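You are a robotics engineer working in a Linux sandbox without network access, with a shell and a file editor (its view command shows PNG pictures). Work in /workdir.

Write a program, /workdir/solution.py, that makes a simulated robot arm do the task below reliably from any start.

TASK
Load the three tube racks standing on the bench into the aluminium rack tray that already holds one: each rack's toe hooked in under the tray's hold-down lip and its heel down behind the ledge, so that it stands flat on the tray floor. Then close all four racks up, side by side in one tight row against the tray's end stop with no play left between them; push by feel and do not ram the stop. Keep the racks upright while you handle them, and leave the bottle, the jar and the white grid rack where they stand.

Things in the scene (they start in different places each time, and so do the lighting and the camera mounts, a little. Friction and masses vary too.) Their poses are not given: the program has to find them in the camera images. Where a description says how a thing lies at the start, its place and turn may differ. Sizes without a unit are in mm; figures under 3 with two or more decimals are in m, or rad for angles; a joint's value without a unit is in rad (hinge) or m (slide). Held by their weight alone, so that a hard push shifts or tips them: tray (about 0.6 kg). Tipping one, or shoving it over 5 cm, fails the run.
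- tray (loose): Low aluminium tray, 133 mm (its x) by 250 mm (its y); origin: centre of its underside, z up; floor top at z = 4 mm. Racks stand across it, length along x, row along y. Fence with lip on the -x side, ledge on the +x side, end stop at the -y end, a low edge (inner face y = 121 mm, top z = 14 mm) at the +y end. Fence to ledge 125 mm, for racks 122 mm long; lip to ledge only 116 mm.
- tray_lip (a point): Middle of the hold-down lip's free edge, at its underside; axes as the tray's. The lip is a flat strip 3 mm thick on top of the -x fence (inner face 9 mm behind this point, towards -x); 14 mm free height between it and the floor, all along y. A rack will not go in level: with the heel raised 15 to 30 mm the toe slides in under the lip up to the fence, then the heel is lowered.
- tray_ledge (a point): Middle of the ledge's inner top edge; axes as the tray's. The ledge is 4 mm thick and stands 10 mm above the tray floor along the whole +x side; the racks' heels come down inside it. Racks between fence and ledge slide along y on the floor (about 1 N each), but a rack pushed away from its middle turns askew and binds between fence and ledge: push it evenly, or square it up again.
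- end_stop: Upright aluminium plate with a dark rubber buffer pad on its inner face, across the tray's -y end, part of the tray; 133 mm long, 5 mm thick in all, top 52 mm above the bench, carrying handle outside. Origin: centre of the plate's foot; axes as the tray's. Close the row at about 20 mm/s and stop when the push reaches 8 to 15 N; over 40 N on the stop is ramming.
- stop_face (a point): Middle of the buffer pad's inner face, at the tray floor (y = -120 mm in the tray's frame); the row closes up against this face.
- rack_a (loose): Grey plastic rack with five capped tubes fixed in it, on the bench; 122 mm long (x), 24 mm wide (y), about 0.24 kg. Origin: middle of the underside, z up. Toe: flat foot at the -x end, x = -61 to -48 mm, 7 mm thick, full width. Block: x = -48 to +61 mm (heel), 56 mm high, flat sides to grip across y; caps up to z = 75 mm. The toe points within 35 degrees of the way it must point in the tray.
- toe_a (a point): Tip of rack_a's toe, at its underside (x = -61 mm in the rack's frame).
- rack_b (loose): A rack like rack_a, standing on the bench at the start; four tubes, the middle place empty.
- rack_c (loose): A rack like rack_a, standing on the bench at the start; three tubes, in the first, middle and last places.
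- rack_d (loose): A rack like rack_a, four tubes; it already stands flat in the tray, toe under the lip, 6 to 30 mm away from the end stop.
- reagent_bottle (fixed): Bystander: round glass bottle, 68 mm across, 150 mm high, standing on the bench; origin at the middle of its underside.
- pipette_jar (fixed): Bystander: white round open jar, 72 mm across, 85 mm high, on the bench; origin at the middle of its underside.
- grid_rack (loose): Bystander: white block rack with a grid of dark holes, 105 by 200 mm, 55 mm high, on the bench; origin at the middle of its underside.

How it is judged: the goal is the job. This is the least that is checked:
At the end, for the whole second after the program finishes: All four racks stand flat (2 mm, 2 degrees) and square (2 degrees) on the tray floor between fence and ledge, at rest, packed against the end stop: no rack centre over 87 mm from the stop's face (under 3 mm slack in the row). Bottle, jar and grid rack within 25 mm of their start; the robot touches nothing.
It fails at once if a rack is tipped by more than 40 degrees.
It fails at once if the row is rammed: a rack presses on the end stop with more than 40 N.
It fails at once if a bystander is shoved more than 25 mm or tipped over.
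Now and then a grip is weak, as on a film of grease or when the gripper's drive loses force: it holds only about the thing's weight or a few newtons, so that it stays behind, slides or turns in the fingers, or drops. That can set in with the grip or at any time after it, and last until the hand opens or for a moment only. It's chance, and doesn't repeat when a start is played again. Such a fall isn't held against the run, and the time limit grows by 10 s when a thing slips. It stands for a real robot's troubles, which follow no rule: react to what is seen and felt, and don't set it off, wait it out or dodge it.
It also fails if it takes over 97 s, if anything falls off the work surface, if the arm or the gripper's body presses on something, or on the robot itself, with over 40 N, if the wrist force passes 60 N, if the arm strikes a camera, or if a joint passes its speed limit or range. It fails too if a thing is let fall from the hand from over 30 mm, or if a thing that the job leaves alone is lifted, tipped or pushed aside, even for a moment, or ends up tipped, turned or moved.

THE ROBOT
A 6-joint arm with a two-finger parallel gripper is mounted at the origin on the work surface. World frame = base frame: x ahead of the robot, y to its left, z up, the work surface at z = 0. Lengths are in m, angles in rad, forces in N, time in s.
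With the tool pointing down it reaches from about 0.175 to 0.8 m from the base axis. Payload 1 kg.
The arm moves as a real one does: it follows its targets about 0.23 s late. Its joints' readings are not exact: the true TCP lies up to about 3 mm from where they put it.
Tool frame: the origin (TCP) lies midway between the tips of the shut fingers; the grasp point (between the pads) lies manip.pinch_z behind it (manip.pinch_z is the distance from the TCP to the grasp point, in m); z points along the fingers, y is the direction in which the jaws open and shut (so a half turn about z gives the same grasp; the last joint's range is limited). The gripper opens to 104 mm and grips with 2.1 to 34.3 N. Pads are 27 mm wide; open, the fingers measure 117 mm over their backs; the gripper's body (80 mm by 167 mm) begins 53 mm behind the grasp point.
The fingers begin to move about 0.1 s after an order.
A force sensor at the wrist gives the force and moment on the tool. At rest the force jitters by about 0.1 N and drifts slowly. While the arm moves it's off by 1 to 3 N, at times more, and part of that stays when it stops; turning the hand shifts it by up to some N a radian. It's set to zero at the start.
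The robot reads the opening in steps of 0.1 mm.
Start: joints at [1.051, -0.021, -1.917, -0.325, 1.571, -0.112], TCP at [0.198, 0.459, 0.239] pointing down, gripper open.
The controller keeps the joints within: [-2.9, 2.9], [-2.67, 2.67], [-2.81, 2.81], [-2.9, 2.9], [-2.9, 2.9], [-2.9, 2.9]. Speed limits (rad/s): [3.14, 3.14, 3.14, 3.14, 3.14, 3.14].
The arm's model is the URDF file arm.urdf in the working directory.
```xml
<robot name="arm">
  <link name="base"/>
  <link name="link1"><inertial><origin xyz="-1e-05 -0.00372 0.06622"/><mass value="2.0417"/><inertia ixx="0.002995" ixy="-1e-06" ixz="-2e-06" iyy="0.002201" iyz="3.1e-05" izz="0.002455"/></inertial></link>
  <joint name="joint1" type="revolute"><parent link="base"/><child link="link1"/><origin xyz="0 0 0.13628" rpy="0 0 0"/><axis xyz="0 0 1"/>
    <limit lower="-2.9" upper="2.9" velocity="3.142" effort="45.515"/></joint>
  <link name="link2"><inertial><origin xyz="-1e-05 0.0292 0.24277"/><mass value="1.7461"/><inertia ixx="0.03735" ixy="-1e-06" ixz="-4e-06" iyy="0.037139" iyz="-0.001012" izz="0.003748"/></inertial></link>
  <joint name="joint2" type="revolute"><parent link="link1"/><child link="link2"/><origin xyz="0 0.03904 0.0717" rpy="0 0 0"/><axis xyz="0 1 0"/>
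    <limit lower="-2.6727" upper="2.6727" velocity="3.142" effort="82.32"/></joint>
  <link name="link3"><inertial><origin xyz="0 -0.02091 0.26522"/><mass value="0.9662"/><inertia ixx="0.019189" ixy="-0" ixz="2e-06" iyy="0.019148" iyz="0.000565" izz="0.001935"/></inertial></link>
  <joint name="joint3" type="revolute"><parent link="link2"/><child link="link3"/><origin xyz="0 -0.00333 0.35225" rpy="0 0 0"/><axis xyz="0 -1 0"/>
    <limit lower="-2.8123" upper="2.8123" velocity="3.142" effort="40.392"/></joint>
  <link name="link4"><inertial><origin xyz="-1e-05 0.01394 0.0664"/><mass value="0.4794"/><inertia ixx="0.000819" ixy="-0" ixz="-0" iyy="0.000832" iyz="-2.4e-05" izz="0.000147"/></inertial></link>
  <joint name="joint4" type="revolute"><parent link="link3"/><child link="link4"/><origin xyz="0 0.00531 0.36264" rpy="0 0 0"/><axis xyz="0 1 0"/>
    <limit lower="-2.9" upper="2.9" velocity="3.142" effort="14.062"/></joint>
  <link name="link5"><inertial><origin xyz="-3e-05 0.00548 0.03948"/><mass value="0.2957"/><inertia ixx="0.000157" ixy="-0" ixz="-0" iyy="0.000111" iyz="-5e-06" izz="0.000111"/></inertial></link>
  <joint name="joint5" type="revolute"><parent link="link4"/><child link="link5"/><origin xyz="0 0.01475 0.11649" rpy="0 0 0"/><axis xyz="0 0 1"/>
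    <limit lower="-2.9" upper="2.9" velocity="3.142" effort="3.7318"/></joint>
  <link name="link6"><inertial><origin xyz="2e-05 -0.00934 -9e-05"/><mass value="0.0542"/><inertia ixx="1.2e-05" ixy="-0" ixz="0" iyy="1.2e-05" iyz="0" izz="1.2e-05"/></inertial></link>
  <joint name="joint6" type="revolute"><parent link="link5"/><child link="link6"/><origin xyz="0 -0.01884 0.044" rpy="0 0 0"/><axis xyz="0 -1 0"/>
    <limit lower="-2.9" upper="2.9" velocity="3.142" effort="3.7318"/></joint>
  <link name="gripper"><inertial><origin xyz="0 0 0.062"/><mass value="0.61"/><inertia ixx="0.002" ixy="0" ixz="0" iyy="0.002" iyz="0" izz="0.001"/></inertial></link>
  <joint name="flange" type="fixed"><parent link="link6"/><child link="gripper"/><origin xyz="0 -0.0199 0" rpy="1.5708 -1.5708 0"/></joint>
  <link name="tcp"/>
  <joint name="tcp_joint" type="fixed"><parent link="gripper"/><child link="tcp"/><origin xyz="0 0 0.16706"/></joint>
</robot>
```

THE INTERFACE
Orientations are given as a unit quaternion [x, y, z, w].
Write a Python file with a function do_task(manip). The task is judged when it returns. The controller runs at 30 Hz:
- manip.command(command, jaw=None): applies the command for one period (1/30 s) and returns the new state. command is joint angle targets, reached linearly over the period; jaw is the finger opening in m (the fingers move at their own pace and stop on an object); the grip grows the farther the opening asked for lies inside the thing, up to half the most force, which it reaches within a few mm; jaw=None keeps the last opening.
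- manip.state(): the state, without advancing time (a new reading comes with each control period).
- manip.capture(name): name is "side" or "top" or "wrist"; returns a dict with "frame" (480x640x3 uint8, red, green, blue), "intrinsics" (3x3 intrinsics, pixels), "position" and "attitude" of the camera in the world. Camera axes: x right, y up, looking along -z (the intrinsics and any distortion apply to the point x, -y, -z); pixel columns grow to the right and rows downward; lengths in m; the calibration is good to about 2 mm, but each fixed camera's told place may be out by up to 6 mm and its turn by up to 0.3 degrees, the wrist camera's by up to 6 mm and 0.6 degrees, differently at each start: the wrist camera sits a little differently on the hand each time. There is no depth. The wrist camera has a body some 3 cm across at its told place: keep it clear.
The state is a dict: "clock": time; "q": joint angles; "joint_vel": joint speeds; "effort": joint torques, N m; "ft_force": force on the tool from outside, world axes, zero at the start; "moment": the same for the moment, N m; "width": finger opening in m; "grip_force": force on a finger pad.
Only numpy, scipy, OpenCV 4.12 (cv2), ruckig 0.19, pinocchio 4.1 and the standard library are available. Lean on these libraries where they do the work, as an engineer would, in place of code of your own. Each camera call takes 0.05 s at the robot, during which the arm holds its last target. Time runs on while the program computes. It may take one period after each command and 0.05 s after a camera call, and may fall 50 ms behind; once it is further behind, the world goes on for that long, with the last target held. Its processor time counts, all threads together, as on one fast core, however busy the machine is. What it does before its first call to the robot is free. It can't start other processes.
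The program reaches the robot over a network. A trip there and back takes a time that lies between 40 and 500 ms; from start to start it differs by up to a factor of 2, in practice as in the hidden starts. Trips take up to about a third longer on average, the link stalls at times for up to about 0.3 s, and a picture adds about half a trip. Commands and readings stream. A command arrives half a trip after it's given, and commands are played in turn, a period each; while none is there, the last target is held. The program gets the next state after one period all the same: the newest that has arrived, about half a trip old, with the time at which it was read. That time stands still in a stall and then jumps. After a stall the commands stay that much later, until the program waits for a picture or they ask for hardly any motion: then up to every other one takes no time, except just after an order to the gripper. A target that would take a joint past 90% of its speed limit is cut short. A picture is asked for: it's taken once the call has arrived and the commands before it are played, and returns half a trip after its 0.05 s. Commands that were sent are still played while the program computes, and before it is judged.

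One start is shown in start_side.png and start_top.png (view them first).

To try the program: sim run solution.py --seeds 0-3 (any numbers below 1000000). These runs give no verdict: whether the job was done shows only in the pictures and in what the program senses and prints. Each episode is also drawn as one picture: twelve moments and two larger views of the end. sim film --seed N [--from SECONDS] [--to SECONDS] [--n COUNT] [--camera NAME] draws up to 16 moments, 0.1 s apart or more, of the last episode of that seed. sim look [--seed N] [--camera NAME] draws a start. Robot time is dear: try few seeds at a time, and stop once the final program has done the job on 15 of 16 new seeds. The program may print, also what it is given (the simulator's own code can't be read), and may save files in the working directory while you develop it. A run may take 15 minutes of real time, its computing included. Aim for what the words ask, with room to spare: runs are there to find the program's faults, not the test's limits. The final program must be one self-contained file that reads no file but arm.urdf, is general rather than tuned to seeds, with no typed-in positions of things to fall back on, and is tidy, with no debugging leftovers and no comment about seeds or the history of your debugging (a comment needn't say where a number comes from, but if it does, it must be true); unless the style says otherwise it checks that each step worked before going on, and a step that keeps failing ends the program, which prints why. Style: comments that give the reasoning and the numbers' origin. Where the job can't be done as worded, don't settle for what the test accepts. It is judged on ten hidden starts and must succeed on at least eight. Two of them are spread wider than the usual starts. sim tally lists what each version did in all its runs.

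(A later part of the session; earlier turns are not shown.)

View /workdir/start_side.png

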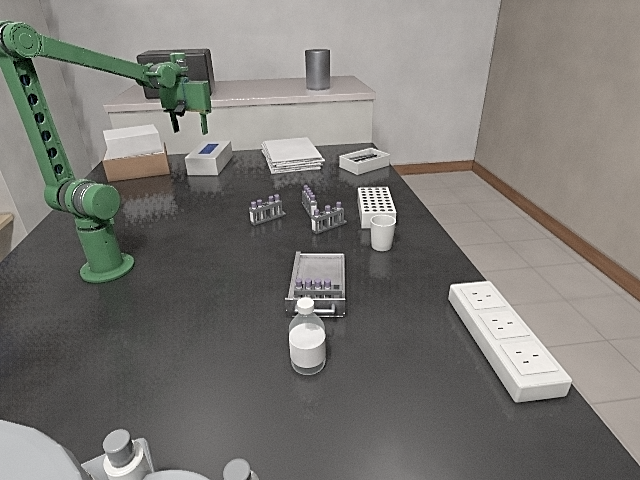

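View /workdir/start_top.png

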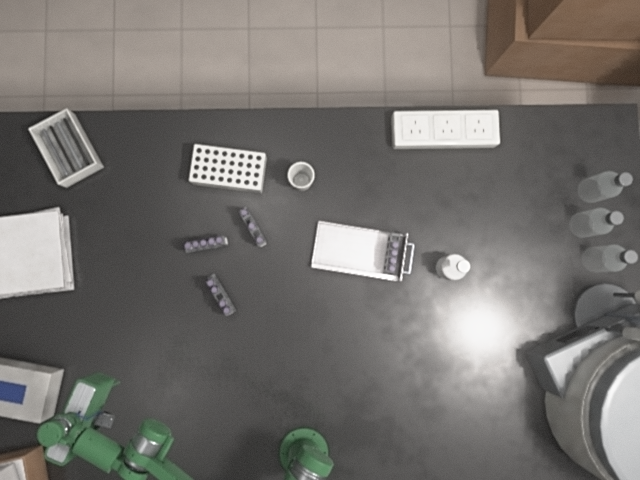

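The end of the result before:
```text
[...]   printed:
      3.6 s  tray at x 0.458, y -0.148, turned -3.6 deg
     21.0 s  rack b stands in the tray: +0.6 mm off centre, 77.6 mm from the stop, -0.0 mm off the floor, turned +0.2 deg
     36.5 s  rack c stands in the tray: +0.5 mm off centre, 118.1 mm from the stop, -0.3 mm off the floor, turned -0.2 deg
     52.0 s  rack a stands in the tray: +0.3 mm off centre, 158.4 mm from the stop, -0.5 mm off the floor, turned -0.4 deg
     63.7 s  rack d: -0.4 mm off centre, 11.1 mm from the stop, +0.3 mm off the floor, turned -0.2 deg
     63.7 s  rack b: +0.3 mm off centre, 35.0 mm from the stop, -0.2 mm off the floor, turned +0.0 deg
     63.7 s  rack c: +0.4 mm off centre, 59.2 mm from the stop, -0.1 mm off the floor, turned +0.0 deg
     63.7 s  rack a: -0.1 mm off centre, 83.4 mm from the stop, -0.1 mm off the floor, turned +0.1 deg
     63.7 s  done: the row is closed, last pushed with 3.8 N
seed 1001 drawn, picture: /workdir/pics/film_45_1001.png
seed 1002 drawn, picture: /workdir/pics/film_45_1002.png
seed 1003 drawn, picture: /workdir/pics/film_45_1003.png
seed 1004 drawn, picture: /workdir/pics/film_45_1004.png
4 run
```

```bash
cd /workdir; f(){ grep -v -e 'stands in' -e printed -e 'tray at' -e drawn -e ' rack [abcd]: [+-].* \(1\|3\|5\|6\)[0-9]\.[0-9] mm from'; }; sim run solution.py --seeds 1005-1010 > dev/o1.txt; f < dev/o1.txt
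```

View /workdir/pics/film_45_1003.png

```text
seed 1005: ran (72.81 s, 0.26 s of it while the program computed)
  peaks (forces smoothed over 0.04 s; joint_speed as a share of its limit): {'wrist_N': 6.29, 'joint_speed': 0.57}
     41.8 s  rack c: the grip is weak
     71.2 s  rack c: -0.3 mm off centre, 83.9 mm from the stop, -0.1 mm off the floor, turned +0.1 deg
     71.2 s  done: the row is closed, last pushed with 3.4 N
seed 1006: ran (67.49 s, 0.14 s of it while the program computed)
  peaks (forces smoothed over 0.04 s; joint_speed as a share of its limit): {'wrist_N': 3.89, 'joint_speed': 0.59}
     65.9 s  rack c: +0.6 mm off centre, 84.1 mm from the stop, -0.0 mm off the floor, turned -0.0 deg
     65.9 s  done: the row is closed, last pushed with 3.0 N
seed 1007: ran (74.78 s, 0.23 s of it while the program computed)
  peaks (forces smoothed over 0.04 s; joint_speed as a share of its limit): {'wrist_N': 4.02, 'joint_speed': 0.64}
     44.8 s  rack b: it has slipped in the fingers
     73.2 s  rack b: +0.4 mm off centre, 84.1 mm from the stop, -0.4 mm off the floor, turned +0.3 deg
     73.2 s  done: the row is closed, last pushed with 3.3 N
seed 1008: ran (68.33 s, 0.26 s of it while the program computed)
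  peaks (forces smoothed over 0.04 s; joint_speed as a share of its limit): {'wrist_N': 3.56, 'joint_speed': 0.63}
     66.8 s  rack b: -0.8 mm off centre, 83.0 mm from the stop, -0.1 mm off the floor, turned +0.1 deg
     66.8 s  done: the row is closed, last pushed with 2.9 N
seed 1009: ran (66.78 s, 0.24 s of it while the program computed)
  peaks (forces smoothed over 0.04 s; joint_speed as a share of its limit): {'wrist_N': 5.88, 'joint_speed': 0.58}
     65.3 s  rack b: -0.5 mm off centre, 84.0 mm from the stop, -0.2 mm off the floor, turned +0.1 deg
     65.3 s  done: the row is closed, last pushed with 4.3 N
seed 1010: ran (67.48 s, 0.61 s of it while the program computed)
  peaks (forces smoothed over 0.04 s; joint_speed as a share of its limit): {'wrist_N': 3.37, 'joint_speed': 0.63}
     66.0 s  rack b: +0.0 mm off centre, 83.6 mm from the stop, -0.2 mm off the floor, turned +0.2 deg
     66.0 s  done: the row is closed, last pushed with 2.6 N
6 run
```

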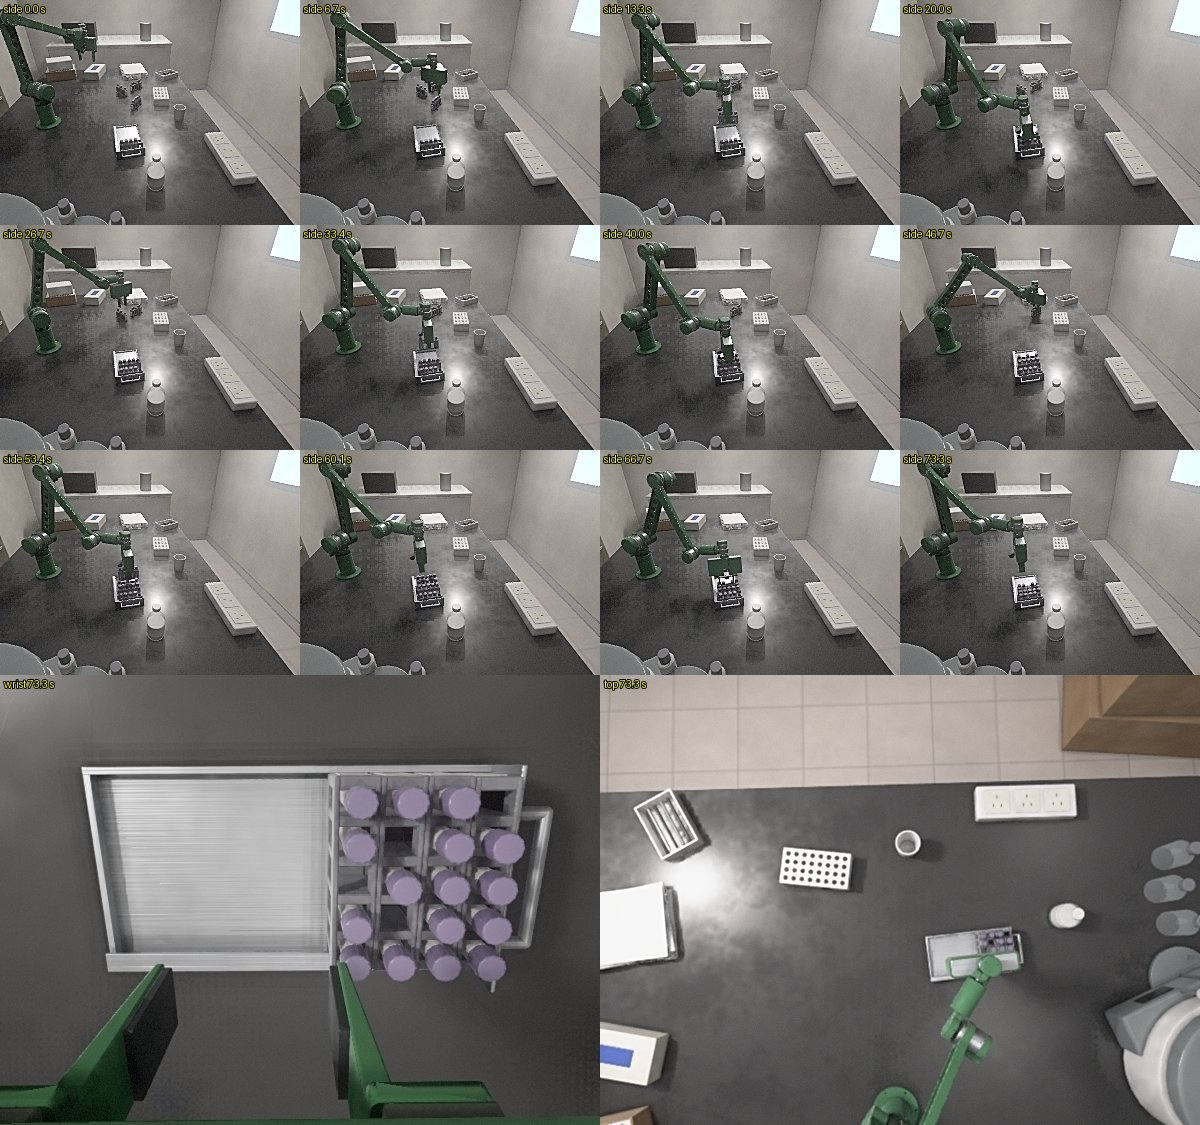

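```bash
cd /workdir; f(){ grep -v -e 'stands in' -e printed -e 'tray at' -e drawn -e ' rack [abcd]: [+-].* \(1\|3\|5\|6\)[0-9]\.[0-9] mm from'; }; sim run solution.py --seeds 1011-1016 > dev/o2.txt; f < dev/o2.txt; sim tally | tail -8; python3 - <<'E'
import glob,cv2,numpy as np
ims=[]
for s in range(1001,1017):
    im=cv2.imread(glob.glob(f'pics/film_*_{s}.png')[0])[675:,:600];im=cv2.resize(im,(480,360),interpolation=3);cv2.putText(im,str(s),(5,40),0,.7,(0,255,255),2);ims.append(im)
cv2.imwrite('m1.png',np.vstack([np.hstack(ims[i:i+4]) for i in range(0,16,4)]))
E
```

View /workdir/m1.png

```text
seed 1011: ran (73.17 s, 0.63 s of it while the program computed)
  peaks (forces smoothed over 0.04 s; joint_speed as a share of its limit): {'wrist_N': 6.54, 'joint_speed': 0.64}
     71.5 s  rack a: +0.5 mm off centre, 84.5 mm from the stop, -0.3 mm off the floor, turned -0.1 deg
     71.5 s  done: the row is closed, last pushed with 3.1 N
seed 1012: ran (68.08 s, 0.7 s of it while the program computed)
  peaks (forces smoothed over 0.04 s; joint_speed as a share of its limit): {'wrist_N': 3.78, 'joint_speed': 0.63}
     66.6 s  rack c: +0.6 mm off centre, 83.2 mm from the stop, +0.2 mm off the floor, turned +0.0 deg
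     66.6 s  done: the row is closed, last pushed with 2.8 N
seed 1013: ran (65.82 s, 0.49 s of it while the program computed)
  peaks (forces smoothed over 0.04 s; joint_speed as a share of its limit): {'wrist_N': 3.31, 'joint_speed': 0.64}
     35.2 s  rack c: it has slipped in the fingers
     64.2 s  rack a: +0.3 mm off centre, 84.1 mm from the stop, -0.9 mm off the floor, turned +0.1 deg
     64.2 s  done: the row is closed, last pushed with 3.1 N
seed 1014: ran (69.69 s, 0.56 s of it while the program computed)
  peaks (forces smoothed over 0.04 s; joint_speed as a share of its limit): {'wrist_N': 4.4, 'joint_speed': 0.64}
     68.1 s  rack a: +0.9 mm off centre, 84.4 mm from the stop, -0.5 mm off the floor, turned +0.1 deg
     68.1 s  done: the row is closed, last pushed with 2.9 N
seed 1015: ran (76.56 s, 0.31 s of it while the program computed)
  peaks (forces smoothed over 0.04 s; joint_speed as a share of its limit): {'wrist_N': 3.93, 'joint_speed': 0.63}
     30.2 s  rack c: it has slipped in the fingers
     75.1 s  rack a: +0.6 mm off centre, 83.6 mm from the stop, -0.2 mm off the floor, turned +0.0 deg
     75.1 s  done: the row is closed, last pushed with 3.2 N
seed 1016: ran (71.42 s, 0.4 s of it while the program computed)
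  peaks (forces smoothed over 0.04 s; joint_speed as a share of its limit): {'wrist_N': 4.96, 'joint_speed': 0.64}
     69.8 s  rack c: +0.8 mm off centre, 83.9 mm from the stop, +0.1 mm off the floor, turned -0.1 deg
     69.8 s  done: the row is closed, last pushed with 2.9 N
6 run
version 5, try.py: 1 runs, on seeds 1; peak wrist force 3 N, highest fall 0 mm, largest shift of a thing to be left alone 0 mm
version 6, try.py: 1 runs, on seeds 1; peak wrist force 23 N, highest fall 0 mm, largest shift of a thing to be left alone 0 mm
version 7, try.py: 3 runs, on seeds 2-4; peak wrist force 6 N, highest fall 0 mm, largest shift of a thing to be left alone 0 mm
version 8, try.py: 1 runs, on seeds 5; peak wrist force 12 N, highest fall 18 mm, largest shift of a thing to be left alone 0 mm
version 9, try.py: 1 runs, on seeds 13; peak wrist force 9 N, highest fall 15 mm, largest shift of a thing to be left alone 0 mm
version 10, try.py: 6 runs, on seeds 6-11; peak wrist force 11 N, highest fall 0 mm, largest shift of a thing to be left alone 0 mm
version 11, try.py: 1 runs, on seeds 20; peak wrist force 7 N, highest fall 0 mm, largest shift of a thing to be left alone 0 mm
version 12, solution.py as it stands: 16 runs, on seeds 1001-1016; peak wrist force 6 N, highest fall 2 mm, largest shift of a thing to be left alone 0 mm
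```

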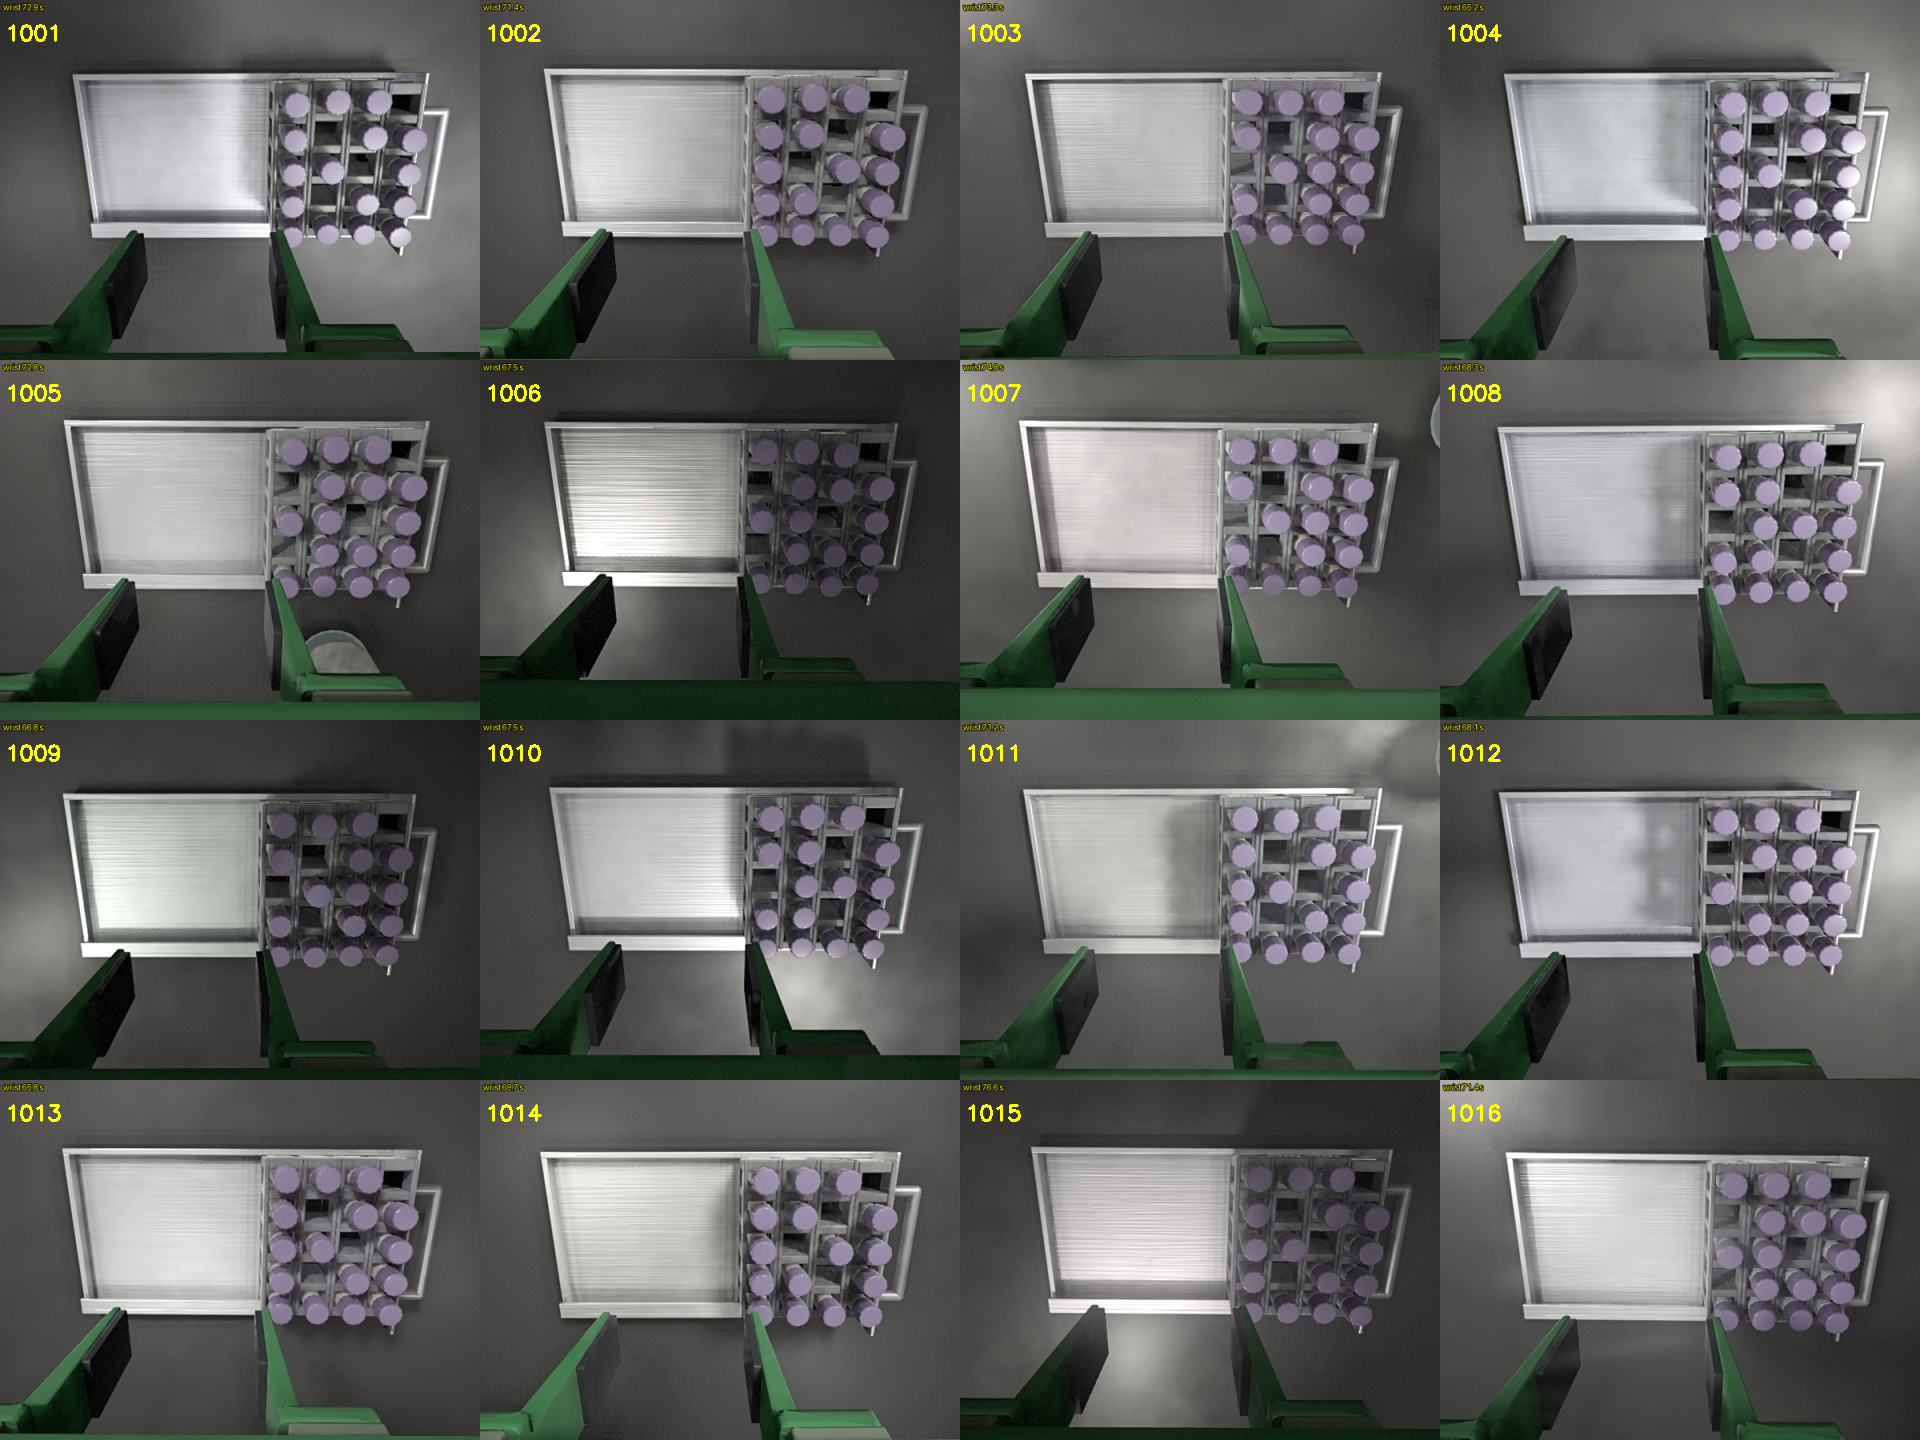

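```bash
cd /workdir; grep -n -i -E '\blog\(|seed|pickle|open\(|debug' solution.py; python3 -m pyflakes solution.py 2>&1 | head; grep -h -o 'turned [+-][0-9.]* deg' <(cat dev/o1.txt dev/o2.txt | grep -E ' rack [abcd]: [+-]') | sort -u | tr '\n' ' '; rm -f probe*.py try.py m1.png m2.png m3.png; ls; sim tally | tail -1
```

```text
317:    return np.log(np.median(sample(view.grey, view.project(apply(frame(rack), points)))) + 10)
turned +0.0 deg turned +0.1 deg turned +0.2 deg turned +0.3 deg turned -0.0 deg turned -0.1 deg turned -0.2 deg arm.urdf
data
dev
pics
solution.py
start_side.png
start_top.png
version 12, solution.py as it stands: 16 runs, on seeds 1001-1016; peak wrist force 6 N, highest fall 2 mm, largest shift of a thing to be left alone 0 mm
```

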